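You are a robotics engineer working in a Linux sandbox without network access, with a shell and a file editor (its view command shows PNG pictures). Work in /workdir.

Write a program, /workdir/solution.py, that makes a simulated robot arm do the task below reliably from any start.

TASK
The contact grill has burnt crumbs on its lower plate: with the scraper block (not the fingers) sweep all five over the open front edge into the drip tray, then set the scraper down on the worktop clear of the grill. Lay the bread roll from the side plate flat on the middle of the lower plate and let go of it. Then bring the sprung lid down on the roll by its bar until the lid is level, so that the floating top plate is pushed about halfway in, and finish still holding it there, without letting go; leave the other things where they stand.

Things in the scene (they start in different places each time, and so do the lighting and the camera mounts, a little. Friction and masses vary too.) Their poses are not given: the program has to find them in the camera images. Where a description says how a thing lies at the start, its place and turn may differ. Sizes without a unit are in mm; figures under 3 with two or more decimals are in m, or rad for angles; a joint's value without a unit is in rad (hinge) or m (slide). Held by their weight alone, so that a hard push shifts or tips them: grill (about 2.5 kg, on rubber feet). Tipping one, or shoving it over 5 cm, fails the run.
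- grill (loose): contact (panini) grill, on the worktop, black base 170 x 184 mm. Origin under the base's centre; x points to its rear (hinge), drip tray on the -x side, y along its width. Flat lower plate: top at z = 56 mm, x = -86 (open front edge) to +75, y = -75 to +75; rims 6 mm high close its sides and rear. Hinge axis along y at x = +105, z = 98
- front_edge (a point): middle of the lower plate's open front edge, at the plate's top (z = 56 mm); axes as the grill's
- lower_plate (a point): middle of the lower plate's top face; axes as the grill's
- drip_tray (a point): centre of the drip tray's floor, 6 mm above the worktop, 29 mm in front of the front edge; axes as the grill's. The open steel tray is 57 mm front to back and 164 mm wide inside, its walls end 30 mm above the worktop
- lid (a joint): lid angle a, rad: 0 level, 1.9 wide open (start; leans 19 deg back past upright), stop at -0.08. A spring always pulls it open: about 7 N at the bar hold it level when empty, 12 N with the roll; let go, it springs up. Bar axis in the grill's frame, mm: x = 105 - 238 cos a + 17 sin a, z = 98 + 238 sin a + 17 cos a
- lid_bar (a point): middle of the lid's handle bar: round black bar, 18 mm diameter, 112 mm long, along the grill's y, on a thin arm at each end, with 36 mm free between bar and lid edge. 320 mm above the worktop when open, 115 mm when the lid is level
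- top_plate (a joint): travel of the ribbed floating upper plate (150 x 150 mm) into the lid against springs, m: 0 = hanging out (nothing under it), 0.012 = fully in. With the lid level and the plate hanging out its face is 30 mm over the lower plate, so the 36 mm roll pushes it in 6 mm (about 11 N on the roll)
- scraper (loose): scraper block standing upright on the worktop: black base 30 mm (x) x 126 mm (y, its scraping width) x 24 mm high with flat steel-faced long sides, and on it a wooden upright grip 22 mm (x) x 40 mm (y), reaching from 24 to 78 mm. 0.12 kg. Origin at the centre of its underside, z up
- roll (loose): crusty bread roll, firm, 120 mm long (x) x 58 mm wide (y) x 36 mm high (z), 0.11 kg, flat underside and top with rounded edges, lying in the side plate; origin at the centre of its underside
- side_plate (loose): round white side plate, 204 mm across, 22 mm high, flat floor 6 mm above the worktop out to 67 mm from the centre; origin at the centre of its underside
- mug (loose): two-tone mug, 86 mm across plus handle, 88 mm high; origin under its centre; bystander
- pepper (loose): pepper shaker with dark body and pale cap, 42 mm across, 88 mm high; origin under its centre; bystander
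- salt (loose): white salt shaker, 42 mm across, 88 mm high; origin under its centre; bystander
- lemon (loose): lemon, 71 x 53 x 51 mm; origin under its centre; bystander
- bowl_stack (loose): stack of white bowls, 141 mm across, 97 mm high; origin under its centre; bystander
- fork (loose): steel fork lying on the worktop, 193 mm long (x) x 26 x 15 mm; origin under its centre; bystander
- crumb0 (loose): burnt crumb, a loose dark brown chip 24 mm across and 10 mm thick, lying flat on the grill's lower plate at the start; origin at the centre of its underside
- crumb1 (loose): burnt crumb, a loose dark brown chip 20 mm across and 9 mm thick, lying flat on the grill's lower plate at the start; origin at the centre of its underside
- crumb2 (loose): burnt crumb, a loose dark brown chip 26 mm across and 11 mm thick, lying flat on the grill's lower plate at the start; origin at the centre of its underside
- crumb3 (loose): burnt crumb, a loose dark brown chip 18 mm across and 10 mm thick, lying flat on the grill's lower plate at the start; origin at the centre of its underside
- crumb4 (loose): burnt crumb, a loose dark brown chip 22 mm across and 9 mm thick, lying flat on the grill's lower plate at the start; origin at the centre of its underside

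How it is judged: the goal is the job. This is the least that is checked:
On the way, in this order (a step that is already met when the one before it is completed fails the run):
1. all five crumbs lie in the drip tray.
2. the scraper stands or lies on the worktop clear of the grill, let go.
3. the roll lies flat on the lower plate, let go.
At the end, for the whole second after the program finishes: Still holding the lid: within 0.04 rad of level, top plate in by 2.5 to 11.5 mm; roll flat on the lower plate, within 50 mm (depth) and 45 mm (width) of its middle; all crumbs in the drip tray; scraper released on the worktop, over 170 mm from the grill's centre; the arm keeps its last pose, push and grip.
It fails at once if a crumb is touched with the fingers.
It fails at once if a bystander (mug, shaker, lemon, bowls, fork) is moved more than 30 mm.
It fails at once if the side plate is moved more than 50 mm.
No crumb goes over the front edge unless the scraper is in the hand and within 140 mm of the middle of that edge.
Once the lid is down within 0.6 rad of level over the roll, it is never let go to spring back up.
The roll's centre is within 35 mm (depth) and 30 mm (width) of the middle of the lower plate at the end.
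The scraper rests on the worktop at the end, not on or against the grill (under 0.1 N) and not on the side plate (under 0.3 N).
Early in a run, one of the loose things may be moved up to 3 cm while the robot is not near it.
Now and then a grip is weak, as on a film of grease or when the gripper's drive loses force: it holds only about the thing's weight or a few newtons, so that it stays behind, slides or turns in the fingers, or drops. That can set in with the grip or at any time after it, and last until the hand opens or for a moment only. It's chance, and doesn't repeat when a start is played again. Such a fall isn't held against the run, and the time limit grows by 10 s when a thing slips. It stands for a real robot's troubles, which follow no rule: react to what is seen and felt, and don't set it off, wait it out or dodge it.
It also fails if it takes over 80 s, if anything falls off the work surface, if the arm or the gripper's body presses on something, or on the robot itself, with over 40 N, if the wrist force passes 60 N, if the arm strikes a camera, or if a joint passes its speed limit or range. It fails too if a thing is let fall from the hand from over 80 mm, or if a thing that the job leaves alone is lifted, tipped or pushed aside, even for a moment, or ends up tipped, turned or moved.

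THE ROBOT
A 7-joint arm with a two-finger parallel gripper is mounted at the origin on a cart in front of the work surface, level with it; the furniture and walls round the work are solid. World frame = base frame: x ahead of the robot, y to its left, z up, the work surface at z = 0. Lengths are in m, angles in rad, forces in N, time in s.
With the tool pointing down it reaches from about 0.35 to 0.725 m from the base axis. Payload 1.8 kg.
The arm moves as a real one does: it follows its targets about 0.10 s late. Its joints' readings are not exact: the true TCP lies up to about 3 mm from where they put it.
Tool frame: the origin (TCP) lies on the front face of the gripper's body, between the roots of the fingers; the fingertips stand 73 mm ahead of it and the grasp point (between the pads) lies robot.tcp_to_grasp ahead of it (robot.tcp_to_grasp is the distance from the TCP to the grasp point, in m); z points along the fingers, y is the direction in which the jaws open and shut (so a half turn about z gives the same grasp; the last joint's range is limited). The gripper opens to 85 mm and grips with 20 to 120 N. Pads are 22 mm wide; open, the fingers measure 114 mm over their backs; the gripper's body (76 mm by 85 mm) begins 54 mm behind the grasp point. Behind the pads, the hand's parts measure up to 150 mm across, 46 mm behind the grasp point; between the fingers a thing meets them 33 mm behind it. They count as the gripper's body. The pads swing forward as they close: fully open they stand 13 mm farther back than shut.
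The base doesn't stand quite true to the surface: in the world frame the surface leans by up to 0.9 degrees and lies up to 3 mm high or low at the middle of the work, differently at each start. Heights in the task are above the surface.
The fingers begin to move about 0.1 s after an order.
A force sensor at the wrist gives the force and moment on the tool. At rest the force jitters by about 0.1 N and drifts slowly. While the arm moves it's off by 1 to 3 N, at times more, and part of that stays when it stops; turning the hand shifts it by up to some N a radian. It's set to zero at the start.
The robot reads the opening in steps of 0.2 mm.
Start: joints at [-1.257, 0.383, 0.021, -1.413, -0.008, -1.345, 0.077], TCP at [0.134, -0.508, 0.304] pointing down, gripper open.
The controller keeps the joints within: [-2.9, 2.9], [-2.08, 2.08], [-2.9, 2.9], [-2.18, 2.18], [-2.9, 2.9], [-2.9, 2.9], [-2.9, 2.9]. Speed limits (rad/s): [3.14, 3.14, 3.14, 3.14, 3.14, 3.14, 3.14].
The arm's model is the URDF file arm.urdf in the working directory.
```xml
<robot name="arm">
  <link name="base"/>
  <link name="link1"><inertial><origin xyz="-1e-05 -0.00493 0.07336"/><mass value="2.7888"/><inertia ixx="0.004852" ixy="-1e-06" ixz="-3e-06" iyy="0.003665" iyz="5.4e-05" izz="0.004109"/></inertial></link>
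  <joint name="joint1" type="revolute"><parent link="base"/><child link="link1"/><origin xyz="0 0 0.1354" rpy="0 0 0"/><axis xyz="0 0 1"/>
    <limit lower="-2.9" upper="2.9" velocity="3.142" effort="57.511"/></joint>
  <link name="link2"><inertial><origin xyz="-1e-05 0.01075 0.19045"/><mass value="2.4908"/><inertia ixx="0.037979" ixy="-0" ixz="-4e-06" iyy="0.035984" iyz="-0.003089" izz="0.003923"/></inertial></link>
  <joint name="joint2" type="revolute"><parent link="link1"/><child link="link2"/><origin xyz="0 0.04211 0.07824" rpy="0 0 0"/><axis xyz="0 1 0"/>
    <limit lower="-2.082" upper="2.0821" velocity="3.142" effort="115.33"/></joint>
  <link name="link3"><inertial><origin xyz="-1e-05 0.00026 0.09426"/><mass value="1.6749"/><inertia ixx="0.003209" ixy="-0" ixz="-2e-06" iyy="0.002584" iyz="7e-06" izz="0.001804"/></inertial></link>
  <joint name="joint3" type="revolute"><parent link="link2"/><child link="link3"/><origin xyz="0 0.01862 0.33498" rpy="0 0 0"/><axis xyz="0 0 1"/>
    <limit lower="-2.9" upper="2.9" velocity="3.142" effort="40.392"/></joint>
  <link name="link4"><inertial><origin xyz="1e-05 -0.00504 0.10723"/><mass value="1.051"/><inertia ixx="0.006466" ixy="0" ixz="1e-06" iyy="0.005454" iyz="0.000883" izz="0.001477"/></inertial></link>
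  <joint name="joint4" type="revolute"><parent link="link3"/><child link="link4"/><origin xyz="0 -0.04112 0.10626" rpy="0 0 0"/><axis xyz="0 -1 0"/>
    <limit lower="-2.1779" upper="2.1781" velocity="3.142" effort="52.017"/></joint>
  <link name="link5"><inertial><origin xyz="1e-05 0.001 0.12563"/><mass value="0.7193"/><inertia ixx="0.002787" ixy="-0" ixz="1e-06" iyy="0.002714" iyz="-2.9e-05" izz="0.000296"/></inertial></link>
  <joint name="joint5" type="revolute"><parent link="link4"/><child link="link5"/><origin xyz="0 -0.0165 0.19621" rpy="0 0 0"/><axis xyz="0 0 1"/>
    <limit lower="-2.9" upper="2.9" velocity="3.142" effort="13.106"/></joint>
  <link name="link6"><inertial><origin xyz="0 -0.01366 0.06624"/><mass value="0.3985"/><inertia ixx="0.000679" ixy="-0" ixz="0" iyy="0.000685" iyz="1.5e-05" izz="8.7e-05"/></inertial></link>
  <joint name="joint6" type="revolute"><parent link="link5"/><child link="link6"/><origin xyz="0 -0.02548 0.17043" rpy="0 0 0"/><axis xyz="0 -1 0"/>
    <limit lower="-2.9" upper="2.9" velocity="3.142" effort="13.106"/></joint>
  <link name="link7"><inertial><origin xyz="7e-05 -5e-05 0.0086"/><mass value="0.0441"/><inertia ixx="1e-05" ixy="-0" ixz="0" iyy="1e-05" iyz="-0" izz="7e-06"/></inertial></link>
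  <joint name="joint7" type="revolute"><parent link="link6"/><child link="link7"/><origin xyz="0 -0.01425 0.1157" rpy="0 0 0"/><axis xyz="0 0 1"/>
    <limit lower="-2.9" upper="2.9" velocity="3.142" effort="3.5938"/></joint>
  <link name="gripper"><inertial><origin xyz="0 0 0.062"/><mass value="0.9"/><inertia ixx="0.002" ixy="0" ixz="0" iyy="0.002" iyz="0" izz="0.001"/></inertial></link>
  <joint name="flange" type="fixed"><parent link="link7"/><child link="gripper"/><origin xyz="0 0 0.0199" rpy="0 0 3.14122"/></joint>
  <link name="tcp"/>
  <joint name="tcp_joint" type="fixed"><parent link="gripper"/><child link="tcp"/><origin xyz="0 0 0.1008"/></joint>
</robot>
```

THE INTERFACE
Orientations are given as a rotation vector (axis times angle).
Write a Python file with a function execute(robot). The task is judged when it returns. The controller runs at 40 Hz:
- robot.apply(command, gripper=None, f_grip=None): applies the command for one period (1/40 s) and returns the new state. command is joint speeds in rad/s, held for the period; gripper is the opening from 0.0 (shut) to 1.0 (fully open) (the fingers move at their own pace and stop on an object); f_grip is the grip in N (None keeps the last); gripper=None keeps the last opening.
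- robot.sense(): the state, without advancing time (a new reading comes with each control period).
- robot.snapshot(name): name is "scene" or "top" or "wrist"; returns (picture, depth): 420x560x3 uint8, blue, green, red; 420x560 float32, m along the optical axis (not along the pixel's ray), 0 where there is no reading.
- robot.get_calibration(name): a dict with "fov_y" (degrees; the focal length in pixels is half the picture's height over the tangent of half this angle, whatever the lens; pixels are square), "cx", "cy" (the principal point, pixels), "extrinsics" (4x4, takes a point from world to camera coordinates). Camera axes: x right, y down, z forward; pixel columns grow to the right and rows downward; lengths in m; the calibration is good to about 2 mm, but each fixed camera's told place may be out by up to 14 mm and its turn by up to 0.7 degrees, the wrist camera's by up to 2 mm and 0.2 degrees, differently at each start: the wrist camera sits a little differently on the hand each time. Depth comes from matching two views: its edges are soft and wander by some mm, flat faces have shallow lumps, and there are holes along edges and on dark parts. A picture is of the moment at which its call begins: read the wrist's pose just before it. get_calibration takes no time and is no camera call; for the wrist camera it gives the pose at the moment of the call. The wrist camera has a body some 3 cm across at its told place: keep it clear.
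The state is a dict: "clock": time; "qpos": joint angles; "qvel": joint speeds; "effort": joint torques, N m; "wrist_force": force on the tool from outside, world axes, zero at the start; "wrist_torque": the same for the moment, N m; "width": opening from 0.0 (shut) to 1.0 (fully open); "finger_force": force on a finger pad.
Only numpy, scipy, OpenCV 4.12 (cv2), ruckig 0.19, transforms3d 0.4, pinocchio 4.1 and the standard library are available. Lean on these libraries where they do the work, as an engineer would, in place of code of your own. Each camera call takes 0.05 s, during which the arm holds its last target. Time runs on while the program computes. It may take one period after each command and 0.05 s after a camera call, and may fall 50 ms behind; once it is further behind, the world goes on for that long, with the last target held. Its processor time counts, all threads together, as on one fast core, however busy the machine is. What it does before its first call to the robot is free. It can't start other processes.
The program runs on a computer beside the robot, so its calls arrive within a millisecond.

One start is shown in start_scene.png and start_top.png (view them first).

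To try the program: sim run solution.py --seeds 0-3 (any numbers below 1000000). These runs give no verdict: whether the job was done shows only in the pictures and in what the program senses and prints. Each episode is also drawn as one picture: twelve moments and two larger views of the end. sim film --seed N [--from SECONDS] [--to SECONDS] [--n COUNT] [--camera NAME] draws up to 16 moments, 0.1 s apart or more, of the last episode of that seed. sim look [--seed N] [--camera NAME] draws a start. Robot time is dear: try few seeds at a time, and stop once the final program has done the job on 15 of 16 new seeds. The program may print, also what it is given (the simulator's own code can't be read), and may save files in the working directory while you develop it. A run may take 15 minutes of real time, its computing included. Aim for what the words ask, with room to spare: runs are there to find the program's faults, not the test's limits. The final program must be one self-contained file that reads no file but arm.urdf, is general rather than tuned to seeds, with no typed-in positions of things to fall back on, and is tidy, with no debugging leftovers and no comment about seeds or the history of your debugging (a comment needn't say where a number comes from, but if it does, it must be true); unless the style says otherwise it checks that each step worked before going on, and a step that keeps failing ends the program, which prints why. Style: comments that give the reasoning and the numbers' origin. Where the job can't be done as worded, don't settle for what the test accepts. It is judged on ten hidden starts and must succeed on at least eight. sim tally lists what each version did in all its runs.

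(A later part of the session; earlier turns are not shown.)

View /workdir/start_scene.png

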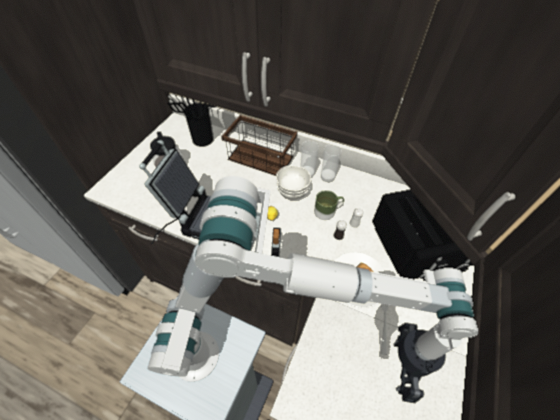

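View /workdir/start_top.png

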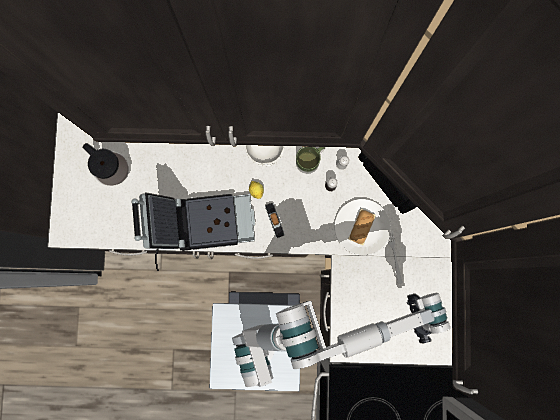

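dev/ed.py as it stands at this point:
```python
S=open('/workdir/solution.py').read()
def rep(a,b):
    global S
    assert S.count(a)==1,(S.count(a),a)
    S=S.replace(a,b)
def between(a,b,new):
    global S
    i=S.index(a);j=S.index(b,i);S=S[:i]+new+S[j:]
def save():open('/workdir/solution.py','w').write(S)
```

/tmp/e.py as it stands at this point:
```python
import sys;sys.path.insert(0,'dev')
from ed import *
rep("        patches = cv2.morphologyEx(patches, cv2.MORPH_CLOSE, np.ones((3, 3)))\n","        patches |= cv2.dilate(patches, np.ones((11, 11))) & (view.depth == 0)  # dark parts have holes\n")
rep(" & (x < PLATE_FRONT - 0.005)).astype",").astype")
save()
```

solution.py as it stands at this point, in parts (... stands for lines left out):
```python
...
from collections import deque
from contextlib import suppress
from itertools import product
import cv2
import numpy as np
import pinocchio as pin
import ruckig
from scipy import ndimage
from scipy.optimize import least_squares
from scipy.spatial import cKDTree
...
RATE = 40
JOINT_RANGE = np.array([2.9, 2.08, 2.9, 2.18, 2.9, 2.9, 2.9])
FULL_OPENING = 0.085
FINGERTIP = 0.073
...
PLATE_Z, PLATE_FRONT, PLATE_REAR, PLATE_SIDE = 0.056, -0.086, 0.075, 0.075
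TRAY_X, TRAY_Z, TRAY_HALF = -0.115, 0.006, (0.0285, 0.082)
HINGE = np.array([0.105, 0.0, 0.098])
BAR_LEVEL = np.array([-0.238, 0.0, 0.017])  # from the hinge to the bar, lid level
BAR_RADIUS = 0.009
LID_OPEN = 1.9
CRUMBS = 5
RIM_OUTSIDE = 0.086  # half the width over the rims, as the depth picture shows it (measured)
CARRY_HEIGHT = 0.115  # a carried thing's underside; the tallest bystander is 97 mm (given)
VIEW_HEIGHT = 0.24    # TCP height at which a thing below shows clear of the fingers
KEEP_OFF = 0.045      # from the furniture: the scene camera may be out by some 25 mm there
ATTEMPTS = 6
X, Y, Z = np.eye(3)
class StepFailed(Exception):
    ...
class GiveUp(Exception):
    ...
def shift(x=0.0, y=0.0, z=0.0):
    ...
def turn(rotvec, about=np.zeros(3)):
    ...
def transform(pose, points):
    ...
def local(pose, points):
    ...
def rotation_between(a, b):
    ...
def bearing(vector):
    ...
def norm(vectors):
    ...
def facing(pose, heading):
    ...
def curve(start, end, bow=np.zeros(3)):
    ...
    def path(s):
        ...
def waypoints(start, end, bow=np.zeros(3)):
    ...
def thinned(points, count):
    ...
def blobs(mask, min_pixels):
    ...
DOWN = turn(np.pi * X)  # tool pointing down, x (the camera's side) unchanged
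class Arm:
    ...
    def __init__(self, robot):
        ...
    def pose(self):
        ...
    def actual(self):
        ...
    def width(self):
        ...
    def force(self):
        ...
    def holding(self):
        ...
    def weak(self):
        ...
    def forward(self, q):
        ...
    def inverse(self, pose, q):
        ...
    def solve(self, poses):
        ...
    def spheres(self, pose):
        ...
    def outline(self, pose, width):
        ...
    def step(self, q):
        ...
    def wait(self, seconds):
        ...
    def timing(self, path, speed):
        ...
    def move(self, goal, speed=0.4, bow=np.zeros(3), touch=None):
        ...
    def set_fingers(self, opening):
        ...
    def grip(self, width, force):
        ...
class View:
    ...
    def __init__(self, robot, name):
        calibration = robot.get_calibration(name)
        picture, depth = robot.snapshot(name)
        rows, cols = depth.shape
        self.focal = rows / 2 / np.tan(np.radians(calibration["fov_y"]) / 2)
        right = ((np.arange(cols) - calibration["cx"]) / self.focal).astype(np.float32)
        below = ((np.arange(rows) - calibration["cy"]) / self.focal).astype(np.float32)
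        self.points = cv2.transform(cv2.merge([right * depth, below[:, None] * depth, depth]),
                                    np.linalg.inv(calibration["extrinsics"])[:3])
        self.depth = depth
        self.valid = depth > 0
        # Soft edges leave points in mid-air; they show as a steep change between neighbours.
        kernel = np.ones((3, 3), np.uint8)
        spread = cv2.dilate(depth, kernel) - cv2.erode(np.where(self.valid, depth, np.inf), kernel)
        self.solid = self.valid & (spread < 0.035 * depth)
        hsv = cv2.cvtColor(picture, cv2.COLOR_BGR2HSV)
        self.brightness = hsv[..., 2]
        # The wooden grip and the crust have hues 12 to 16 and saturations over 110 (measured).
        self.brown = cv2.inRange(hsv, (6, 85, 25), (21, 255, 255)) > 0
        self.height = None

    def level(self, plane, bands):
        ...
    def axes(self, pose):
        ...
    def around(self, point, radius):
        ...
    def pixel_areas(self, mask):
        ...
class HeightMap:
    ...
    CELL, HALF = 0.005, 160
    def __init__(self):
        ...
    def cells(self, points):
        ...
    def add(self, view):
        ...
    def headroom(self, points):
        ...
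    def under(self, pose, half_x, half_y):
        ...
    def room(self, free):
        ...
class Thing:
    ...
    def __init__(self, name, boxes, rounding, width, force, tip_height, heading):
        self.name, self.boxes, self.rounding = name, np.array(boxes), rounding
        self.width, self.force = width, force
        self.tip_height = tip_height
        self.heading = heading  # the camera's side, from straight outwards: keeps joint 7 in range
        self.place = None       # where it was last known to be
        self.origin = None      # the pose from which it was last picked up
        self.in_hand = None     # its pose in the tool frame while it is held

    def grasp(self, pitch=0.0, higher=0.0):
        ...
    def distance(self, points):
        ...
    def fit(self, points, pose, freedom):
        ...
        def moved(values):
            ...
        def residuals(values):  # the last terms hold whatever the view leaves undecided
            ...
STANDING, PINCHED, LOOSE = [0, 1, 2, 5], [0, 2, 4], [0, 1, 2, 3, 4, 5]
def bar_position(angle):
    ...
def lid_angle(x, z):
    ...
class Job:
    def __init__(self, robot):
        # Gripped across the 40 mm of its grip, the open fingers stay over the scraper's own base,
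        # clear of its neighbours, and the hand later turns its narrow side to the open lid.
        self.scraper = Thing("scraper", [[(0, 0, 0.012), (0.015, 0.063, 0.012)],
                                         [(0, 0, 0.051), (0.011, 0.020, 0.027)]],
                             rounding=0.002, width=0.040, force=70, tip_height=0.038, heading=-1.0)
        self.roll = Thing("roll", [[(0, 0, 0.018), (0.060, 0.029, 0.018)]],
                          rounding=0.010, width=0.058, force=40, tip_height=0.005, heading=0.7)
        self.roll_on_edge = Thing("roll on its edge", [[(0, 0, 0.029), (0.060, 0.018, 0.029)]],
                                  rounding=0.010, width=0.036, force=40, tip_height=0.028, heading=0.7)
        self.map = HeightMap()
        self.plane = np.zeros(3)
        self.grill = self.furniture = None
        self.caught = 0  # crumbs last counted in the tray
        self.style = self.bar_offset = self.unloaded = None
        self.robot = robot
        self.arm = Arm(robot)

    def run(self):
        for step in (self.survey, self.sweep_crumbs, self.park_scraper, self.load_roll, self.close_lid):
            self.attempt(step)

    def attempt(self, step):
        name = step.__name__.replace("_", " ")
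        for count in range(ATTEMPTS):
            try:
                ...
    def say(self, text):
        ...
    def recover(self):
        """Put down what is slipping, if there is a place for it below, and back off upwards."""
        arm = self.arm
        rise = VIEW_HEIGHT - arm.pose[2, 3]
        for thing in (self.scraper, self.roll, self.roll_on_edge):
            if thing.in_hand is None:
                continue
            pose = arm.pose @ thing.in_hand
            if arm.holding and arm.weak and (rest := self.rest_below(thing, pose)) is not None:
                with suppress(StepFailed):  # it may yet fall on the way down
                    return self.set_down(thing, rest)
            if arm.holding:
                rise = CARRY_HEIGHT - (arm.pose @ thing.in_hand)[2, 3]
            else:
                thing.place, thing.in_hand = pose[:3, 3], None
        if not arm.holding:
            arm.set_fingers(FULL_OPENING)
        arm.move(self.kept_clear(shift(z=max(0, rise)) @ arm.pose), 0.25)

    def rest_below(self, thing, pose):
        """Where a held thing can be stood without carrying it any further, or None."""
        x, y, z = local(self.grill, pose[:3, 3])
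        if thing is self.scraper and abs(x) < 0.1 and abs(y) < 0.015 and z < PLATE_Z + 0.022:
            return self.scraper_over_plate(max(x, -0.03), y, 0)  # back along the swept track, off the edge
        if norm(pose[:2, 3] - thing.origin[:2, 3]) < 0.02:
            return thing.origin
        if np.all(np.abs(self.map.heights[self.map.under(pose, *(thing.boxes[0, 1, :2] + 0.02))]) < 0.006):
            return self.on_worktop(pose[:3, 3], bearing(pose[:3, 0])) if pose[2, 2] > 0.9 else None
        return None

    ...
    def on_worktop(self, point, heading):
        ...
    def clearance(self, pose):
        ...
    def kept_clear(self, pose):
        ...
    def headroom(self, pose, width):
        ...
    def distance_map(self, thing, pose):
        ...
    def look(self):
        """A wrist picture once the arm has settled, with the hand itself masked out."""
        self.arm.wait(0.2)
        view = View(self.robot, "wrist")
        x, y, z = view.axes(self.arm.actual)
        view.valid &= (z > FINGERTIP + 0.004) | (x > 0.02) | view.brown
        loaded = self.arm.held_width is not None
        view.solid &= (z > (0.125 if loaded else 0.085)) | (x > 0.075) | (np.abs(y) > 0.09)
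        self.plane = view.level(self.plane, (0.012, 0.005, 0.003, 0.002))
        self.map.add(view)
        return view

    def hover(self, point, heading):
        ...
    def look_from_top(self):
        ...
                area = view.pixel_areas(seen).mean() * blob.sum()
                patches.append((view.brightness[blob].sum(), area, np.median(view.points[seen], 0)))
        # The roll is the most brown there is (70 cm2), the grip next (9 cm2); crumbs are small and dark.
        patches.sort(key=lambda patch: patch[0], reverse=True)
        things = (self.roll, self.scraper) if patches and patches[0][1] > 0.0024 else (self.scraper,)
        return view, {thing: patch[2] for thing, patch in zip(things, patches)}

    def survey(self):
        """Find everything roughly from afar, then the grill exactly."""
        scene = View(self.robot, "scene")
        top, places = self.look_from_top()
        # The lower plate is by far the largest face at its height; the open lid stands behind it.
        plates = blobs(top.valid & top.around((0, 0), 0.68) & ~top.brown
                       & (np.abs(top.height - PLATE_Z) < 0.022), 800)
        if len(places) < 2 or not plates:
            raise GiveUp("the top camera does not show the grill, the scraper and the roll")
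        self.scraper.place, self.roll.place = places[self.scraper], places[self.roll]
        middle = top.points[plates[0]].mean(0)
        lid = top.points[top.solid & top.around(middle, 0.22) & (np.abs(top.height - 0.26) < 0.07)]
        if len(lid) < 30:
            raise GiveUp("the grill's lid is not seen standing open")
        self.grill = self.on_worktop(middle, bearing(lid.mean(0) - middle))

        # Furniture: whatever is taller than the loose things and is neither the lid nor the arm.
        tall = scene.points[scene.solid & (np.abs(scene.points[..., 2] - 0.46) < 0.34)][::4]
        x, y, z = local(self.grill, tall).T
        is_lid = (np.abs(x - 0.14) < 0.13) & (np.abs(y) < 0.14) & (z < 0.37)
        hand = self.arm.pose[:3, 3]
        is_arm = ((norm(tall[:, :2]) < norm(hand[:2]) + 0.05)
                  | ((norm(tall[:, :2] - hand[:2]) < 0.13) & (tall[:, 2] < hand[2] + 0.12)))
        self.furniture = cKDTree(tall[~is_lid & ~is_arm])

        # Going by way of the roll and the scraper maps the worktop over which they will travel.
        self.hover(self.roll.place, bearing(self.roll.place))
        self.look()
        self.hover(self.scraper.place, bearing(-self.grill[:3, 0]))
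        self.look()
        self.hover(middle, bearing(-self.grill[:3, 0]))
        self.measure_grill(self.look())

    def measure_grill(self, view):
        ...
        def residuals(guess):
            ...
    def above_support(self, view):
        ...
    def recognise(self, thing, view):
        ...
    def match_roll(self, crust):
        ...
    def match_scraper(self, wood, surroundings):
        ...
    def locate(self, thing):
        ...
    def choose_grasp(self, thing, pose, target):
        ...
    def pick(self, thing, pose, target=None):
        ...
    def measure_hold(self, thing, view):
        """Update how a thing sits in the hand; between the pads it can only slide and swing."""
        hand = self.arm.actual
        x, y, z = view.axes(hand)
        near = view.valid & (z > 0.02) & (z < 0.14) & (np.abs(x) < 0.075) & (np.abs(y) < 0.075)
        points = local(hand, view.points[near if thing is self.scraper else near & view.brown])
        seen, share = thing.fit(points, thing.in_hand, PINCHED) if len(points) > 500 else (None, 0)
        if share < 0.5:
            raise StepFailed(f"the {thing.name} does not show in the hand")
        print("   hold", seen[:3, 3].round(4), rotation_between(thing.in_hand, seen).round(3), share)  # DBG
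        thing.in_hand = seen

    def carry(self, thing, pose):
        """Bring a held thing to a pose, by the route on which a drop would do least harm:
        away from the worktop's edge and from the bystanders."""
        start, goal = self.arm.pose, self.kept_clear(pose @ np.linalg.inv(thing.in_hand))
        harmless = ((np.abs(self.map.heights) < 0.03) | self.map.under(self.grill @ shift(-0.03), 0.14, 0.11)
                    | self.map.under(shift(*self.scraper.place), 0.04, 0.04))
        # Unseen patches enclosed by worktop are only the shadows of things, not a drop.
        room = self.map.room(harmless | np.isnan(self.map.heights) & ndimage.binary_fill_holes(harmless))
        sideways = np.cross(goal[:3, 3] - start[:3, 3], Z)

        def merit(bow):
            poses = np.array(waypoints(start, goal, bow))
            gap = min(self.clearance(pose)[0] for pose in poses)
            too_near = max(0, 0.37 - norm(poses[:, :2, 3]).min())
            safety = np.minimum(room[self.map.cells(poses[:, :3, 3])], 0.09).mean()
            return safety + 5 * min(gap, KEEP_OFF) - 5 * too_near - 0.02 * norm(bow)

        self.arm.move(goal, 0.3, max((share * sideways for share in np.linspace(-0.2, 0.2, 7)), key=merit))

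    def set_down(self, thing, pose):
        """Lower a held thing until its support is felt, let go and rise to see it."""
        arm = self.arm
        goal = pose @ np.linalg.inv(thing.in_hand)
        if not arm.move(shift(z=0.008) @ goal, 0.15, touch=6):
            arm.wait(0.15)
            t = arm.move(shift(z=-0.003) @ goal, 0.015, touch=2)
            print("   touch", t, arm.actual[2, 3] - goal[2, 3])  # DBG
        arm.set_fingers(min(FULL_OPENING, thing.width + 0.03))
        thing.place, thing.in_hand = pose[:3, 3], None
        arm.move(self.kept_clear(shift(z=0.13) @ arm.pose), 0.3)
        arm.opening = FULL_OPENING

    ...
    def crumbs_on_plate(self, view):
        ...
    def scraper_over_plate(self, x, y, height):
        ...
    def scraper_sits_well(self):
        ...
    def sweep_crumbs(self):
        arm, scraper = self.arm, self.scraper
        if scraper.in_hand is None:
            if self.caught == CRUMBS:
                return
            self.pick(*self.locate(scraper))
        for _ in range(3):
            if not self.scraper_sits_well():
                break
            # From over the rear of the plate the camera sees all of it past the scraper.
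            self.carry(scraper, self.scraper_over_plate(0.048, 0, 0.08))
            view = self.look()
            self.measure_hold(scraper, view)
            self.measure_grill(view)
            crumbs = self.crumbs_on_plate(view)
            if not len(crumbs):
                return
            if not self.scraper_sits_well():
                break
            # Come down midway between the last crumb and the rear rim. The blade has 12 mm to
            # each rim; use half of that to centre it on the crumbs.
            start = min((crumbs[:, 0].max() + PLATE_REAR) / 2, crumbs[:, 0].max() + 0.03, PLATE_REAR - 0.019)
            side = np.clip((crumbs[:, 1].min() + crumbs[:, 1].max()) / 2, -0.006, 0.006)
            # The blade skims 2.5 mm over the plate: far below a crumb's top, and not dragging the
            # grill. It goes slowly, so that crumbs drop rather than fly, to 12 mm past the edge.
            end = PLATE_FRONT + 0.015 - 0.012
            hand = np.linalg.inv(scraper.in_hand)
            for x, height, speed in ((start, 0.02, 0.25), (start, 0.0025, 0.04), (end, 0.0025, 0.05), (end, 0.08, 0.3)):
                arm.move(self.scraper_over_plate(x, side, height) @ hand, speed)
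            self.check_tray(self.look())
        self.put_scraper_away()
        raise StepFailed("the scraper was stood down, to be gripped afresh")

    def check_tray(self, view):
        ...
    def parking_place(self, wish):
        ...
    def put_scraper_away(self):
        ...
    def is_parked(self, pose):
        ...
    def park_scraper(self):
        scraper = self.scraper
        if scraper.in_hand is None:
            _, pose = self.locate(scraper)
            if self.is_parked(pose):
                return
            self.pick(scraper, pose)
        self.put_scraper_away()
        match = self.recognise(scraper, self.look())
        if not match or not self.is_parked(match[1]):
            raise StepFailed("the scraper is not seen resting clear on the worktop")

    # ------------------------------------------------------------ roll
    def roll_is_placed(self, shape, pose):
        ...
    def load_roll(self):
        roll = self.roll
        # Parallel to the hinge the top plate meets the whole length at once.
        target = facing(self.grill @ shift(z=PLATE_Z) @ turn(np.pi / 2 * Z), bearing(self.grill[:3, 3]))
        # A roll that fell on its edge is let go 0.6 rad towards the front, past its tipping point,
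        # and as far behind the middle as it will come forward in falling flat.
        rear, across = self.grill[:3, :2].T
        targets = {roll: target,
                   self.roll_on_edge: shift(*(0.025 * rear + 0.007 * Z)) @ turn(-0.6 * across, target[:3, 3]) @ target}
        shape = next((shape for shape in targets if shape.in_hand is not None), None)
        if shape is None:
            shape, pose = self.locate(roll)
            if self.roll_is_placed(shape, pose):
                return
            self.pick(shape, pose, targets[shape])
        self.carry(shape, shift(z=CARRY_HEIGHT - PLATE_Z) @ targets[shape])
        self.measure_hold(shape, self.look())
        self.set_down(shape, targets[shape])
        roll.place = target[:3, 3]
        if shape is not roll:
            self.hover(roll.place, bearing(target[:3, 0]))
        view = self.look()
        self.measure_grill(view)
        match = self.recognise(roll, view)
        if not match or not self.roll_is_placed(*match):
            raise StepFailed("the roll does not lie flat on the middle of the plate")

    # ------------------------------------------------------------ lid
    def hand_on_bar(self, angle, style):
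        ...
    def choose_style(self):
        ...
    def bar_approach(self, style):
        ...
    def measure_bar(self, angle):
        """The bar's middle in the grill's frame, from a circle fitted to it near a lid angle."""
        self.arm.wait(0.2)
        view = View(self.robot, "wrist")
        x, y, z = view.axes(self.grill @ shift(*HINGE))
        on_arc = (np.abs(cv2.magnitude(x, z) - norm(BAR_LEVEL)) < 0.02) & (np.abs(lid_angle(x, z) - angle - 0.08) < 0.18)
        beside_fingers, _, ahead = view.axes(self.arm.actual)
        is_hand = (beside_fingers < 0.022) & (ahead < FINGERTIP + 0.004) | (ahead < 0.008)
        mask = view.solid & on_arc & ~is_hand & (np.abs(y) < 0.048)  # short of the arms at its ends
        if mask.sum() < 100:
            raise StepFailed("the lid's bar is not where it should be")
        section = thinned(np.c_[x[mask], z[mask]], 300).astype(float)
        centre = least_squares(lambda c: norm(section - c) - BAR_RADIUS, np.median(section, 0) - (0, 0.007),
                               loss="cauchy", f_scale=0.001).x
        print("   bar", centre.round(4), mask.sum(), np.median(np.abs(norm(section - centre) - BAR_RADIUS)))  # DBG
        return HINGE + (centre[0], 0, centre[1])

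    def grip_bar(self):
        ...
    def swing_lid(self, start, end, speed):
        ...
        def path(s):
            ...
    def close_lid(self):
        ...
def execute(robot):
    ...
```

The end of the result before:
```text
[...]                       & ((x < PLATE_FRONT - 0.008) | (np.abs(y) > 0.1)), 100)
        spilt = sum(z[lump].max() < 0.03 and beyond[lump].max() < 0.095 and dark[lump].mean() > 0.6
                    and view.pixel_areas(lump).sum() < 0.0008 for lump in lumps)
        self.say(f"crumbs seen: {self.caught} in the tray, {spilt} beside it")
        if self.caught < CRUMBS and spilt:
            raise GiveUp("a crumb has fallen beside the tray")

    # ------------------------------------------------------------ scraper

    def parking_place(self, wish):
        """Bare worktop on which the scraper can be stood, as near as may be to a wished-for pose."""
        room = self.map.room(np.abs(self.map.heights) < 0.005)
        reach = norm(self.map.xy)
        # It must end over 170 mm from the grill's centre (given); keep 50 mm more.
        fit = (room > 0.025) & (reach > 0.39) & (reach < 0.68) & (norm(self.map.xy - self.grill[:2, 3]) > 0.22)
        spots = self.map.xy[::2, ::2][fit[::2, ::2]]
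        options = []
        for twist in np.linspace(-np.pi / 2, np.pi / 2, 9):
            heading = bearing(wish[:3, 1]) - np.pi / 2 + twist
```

```bash
cd /workdir; cat > /tmp/e.py <<'E'
import sys;sys.path.insert(0,'dev')
from ed import *
rep('''            arm.wait(0.15)
            t = arm.move(shift(z=-0.003) @ goal, 0.015, touch=2)
''','''            arm.wait(0.2)
            arm.move(shift(z=-0.002) @ goal, 0.015, touch=3.5)  # in motion the sensor is off by 1 to 3 N (given)
''')
rep('print("   touch", t, ','print("   touch", ')
rep('''    def survey(self):
        """Find everything roughly from afar, then the grill exactly."""''','''    def find_things(self):
        """Find everything roughly with the fixed cameras, while the arm is still out of their way."""''')
rep('''        # Going by way of the roll and the scraper maps the worktop over which they will travel.
''','''    def survey(self):
        """Measure the grill, going by way of the roll and the scraper to map the worktop between."""
''')
rep("    def run(self):\n","    def run(self):\n        self.find_things()\n")
between("        rise = VIEW_HEIGHT - arm.pose[2, 3]","    def rest_below",'''        held = next((t for t in (self.scraper, self.roll, self.roll_on_edge) if t.in_hand is not None), None)
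        if held:
            pose = arm.pose @ held.in_hand
            (self.scraper if held is self.scraper else self.roll).place = pose[:3, 3]
            if arm.holding and arm.weak and (rest := self.rest_below(held, pose)) is not None:
                with suppress(StepFailed):  # it may yet fall on the way down
                    self.set_down(held, rest)
                    self.say(f"the {held.name} was put down again")
                    return
            if arm.holding:
                self.raise_to_carry(held)
                self.measure_hold(held, self.look())
                return
            held.in_hand = None
            self.say(f"the {held.name} has left the fingers")
        arm.set_fingers(FULL_OPENING)
        arm.move(self.kept_clear(shift(z=max(0, VIEW_HEIGHT - arm.pose[2, 3])) @ arm.pose), 0.25)

''')
rep('''        if thing is self.scraper and abs(x) < 0.1 and abs(y) < 0.015 and z < PLATE_Z + 0.022:''','''        no_crumbs_below = z < PLATE_Z + 0.022 or x > 0.04 or self.caught == CRUMBS
        if thing is self.scraper and abs(x) < 0.1 and abs(y) < 0.009 and no_crumbs_below:''')
between("        seen, share = thing.fit(points, thing.in_hand, PINCHED)","    def carry",'''        pads = self.robot.tcp_to_grasp * Z
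        for swing, slide in product((0, 0.4, -0.4, 0.8, -0.8, 1.3, -1.3), (0, 0.02)) if len(points) > 300 else ():
            seen, share = thing.fit(points, shift(z=slide) @ turn(swing * Y, pads) @ thing.in_hand, PINCHED)
            if share > 0.7:
                # The wrist cannot make up for a roll that has swung far; the plate will right that.
                if thing is self.scraper or norm(rotation_between(seen, thing.in_hand)) < 0.4:
                    thing.in_hand = seen
                return
        if not self.arm.holding:
            raise StepFailed("the grip was lost")
        self.say(f"the {thing.name} is felt in the hand, but its pose there is not seen")

    def raise_to_carry(self, thing):
        shortfall = CARRY_HEIGHT - (self.arm.pose @ thing.in_hand)[2, 3]
        if shortfall > 0.01:
            self.arm.move(self.kept_clear(shift(z=shortfall) @ self.arm.pose), 0.25)

''')
rep("        start, goal = self.arm.pose, self.kept_clear(pose @","        self.raise_to_carry(thing)\n        start, goal = self.arm.pose, self.kept_clear(pose @")
rep('''            raise StepFailed("the roll does not lie flat on the middle of the plate")
''','''            raise StepFailed("the roll does not lie flat on the middle of the plate")
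        self.say(f"the roll lies {norm(match[1][:2, 3] - self.grill[:2, 3]) * 1000:.0f} mm from the plate's middle")
''')
rep('''            raise StepFailed("the scraper is not seen resting clear on the worktop")
''','''            raise StepFailed("the scraper is not seen resting clear on the worktop")
        self.say(f"the scraper rests {norm(scraper.place[:2] - self.grill[:2, 3]) * 1000:.0f} mm from the grill's centre")
''')
rep('''            for x, height, speed in ((start, 0.02, 0.25), (start, 0.0025, 0.04), (end, 0.0025, 0.05), (end, 0.08, 0.3)):
''','''            stroke = (start, 0.02, 0.25), (start, 0.0025, 0.04), (end, 0.0025, 0.05), (end, 0.08, 0.3)
            for x, height, speed in stroke:
''')
rep("        self.tip_height = tip_height\n","        self.tip_height = tip_height  # of the fingertips over its underside when gripped\n")
rep("        # Gripped across the 40 mm","        # Sizes as given; the roll's edges are rounded by about 10 mm (measured).\n        # Gripped across the 40 mm")
rep("        self.style = self.bar_offset = self.unloaded = None\n","""        self.style = None       # how the hand is turned on the lid's bar
        self.bar_offset = None  # of the hand's path from the bar's nominal arc
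        self.unloaded = None    # the wrist force just before the bar was gripped
""")
rep("self.caught = 0  # crumbs","self.caught = 0         # crumbs")
rep("have hues 12 to 16 and saturations over 110 (measured).","have hues 12 to 16 and saturations mostly over 100; the\n        # worktop stays under 50 even in warm light (measured).")
save()
E
python3 /tmp/e.py; cp solution.py dev/solution_dbg.py; sed -i '/# DBG/d' solution.py; python3 -m py_compile solution.py; awk 'length>122' solution.py; sim run solution.py --seeds 1000-1003
```

```text
seed 1000: stopped at 3.38 s: the program stopped with an error, or used up its computing time (3.38 s)
  peaks (forces smoothed over 0.04 s; joint_speed as a share of its limit): {'wrist_N': 2.41, 'joint_speed': 0.53}
  printed:
    Traceback (most recent call last):
      File "/workdir/solution.py", line 1118, in execute
        job.run()
        ~~~~~~~^^
      File "/workdir/solution.py", line 449, in run
        self.attempt(step)
        ~~~~~~~~~~~~^^^^^^
      File "/workdir/solution.py", line 457, in attempt
        step()
        ~~~~^^
      File "/workdir/solution.py", line 603, in survey
        self.hover(middle, bearing(-self.grill[:3, 0]))
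                   ^^^^^^
    NameError: name 'middle' is not defined
seed 1001: stopped at 3.10 s: the program stopped with an error, or used up its computing time (3.1 s)
  peaks (forces smoothed over 0.04 s; joint_speed as a share of its limit): {'wrist_N': 1.89, 'joint_speed': 0.55}
  printed:
    Traceback (most recent call last):
      File "/workdir/solution.py", line 1118, in execute
        job.run()
        ~~~~~~~^^
      File "/workdir/solution.py", line 449, in run
        self.attempt(step)
        ~~~~~~~~~~~~^^^^^^
      File "/workdir/solution.py", line 457, in attempt
        step()
        ~~~~^^
      File "/workdir/solution.py", line 603, in survey
        self.hover(middle, bearing(-self.grill[:3, 0]))
                   ^^^^^^
    NameError: name 'middle' is not defined
seed 1002: stopped at 3.00 s: the program stopped with an error, or used up its computing time (3.0 s)
  peaks (forces smoothed over 0.04 s; joint_speed as a share of its limit): {'wrist_N': 2.04, 'joint_speed': 0.54}
  printed:
    Traceback (most recent call last):
      File "/workdir/solution.py", line 1118, in execute
        job.run()
        ~~~~~~~^^
      File "/workdir/solution.py", line 449, in run
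        self.attempt(step)
        ~~~~~~~~~~~~^^^^^^
      File "/workdir/solution.py", line 457, in attempt
        step()
        ~~~~^^
      File "/workdir/solution.py", line 603, in survey
        self.hover(middle, bearing(-self.grill[:3, 0]))
                   ^^^^^^
    NameError: name 'middle' is not defined
seed 1003: stopped at 2.83 s: the program stopped with an error, or used up its computing time (2.83 s)
  peaks (forces smoothed over 0.04 s; joint_speed as a share of its limit): {'wrist_N': 2.29, 'joint_speed': 0.55}
  printed:
    Traceback (most recent call last):
      File "/workdir/solution.py", line 1118, in execute
        job.run()
        ~~~~~~~^^
      File "/workdir/solution.py", line 449, in run
        self.attempt(step)
        ~~~~~~~~~~~~^^^^^^
      File "/workdir/solution.py", line 457, in attempt
        step()
        ~~~~^^
      File "/workdir/solution.py", line 603, in survey
        self.hover(middle, bearing(-self.grill[:3, 0]))
                   ^^^^^^
    NameError: name 'middle' is not defined
seed 1000 drawn, picture: /workdir/pics/film_19_1000.png
seed 1001 drawn, picture: /workdir/pics/film_19_1001.png
seed 1002 drawn, picture: /workdir/pics/film_19_1002.png
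seed 1003 drawn, picture: /workdir/pics/film_19_1003.png
4 run
```

```bash
cd /workdir; sed -i 's/self.hover(middle, bearing/self.hover(self.grill[:3, 3], bearing/' solution.py dev/solution_dbg.py
cat > dev/lint.py <<'E'
import symtable,builtins,sys,re,collections;sys.path.insert(0,'.');import solution
s=open('solution.py').read()
def w(t):
    for x in t.get_symbols():
        if x.is_global() and not hasattr(solution,x.get_name()) and not hasattr(builtins,x.get_name()):print('UNDEF',t.get_name(),x.get_name());sys.exit(1)
    for c in t.get_children():w(c)
w(symtable.symtable(s,'s','exec'))
d=re.findall(r'def (\w+)',s);print([k for k,v in collections.Counter(d).items() if v>1],[k for k in d if len(re.findall(r'\b'+k+r'\b',s))<2],s.count('\n'))
E
python3 dev/lint.py && sim run solution.py --seeds 1004-1007
```

```text
['path', '__init__', 'headroom', 'residuals'] ['execute'] 1120
seed 1004: ran (53.28 s, 0.05 s of it while the program computed)
  peaks (forces smoothed over 0.04 s; joint_speed as a share of its limit): {'wrist_N': 13.8, 'joint_speed': 0.56}
  printed:
      4.5 s  survey: done
      8.3 s  sweep crumbs: the grip has gone weak
     10.8 s  the scraper was put down again
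     13.7 s  sweep crumbs: the grip has gone weak
     16.1 s  the scraper was put down again
     26.5 s  crumbs seen: 5 in the tray, 0 beside it
     27.6 s  sweep crumbs: done
     33.4 s  the scraper rests 352 mm from the grill's centre
     33.4 s  park scraper: done
     44.0 s  the roll lies 6 mm from the plate's middle
     44.0 s  load roll: done
     51.9 s  lid +0.003 rad from level, held down with 13 N
     51.9 s  close lid: done
seed 1005: ran (42.9 s)
  peaks (forces smoothed over 0.04 s; joint_speed as a share of its limit): {'wrist_N': 14.1, 'joint_speed': 0.55}
  printed:
      4.2 s  survey: done
     15.8 s  crumbs seen: 5 in the tray, 0 beside it
     16.8 s  sweep crumbs: done
     23.0 s  the scraper rests 369 mm from the grill's centre
     23.0 s  park scraper: done
     33.6 s  the roll lies 6 mm from the plate's middle
     33.6 s  load roll: done
     41.5 s  lid +0.001 rad from level, held down with 12 N
     41.5 s  close lid: done
seed 1006: ran (42.6 s)
  peaks (forces smoothed over 0.04 s; joint_speed as a share of its limit): {'wrist_N': 13.35, 'joint_speed': 0.55}
  printed:
      4.5 s  survey: done
     16.1 s  crumbs seen: 5 in the tray, 0 beside it
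     17.2 s  sweep crumbs: done
     22.8 s  the scraper rests 301 mm from the grill's centre
     22.8 s  park scraper: done
     33.3 s  the roll lies 5 mm from the plate's middle
     33.3 s  load roll: done
     41.2 s  lid +0.006 rad from level, held down with 12 N
     41.2 s  close lid: done
seed 1007: ran (41.4 s)
  peaks (forces smoothed over 0.04 s; joint_speed as a share of its limit): {'wrist_N': 13.96, 'joint_speed': 0.54}
  printed:
      4.3 s  survey: done
     15.5 s  crumbs seen: 5 in the tray, 0 beside it
     16.6 s  sweep crumbs: done
     22.2 s  the scraper rests 266 mm from the grill's centre
     22.2 s  park scraper: done
     32.1 s  the roll lies 4 mm from the plate's middle
     32.1 s  load roll: done
     40.0 s  lid -0.003 rad from level, held down with 13 N
     40.0 s  close lid: done
seed 1004 drawn, picture: /workdir/pics/film_23_1004.png
seed 1005 drawn, picture: /workdir/pics/film_23_1005.png
seed 1006 drawn, picture: /workdir/pics/film_23_1006.png
seed 1007 drawn, picture: /workdir/pics/film_23_1007.png
4 run
```

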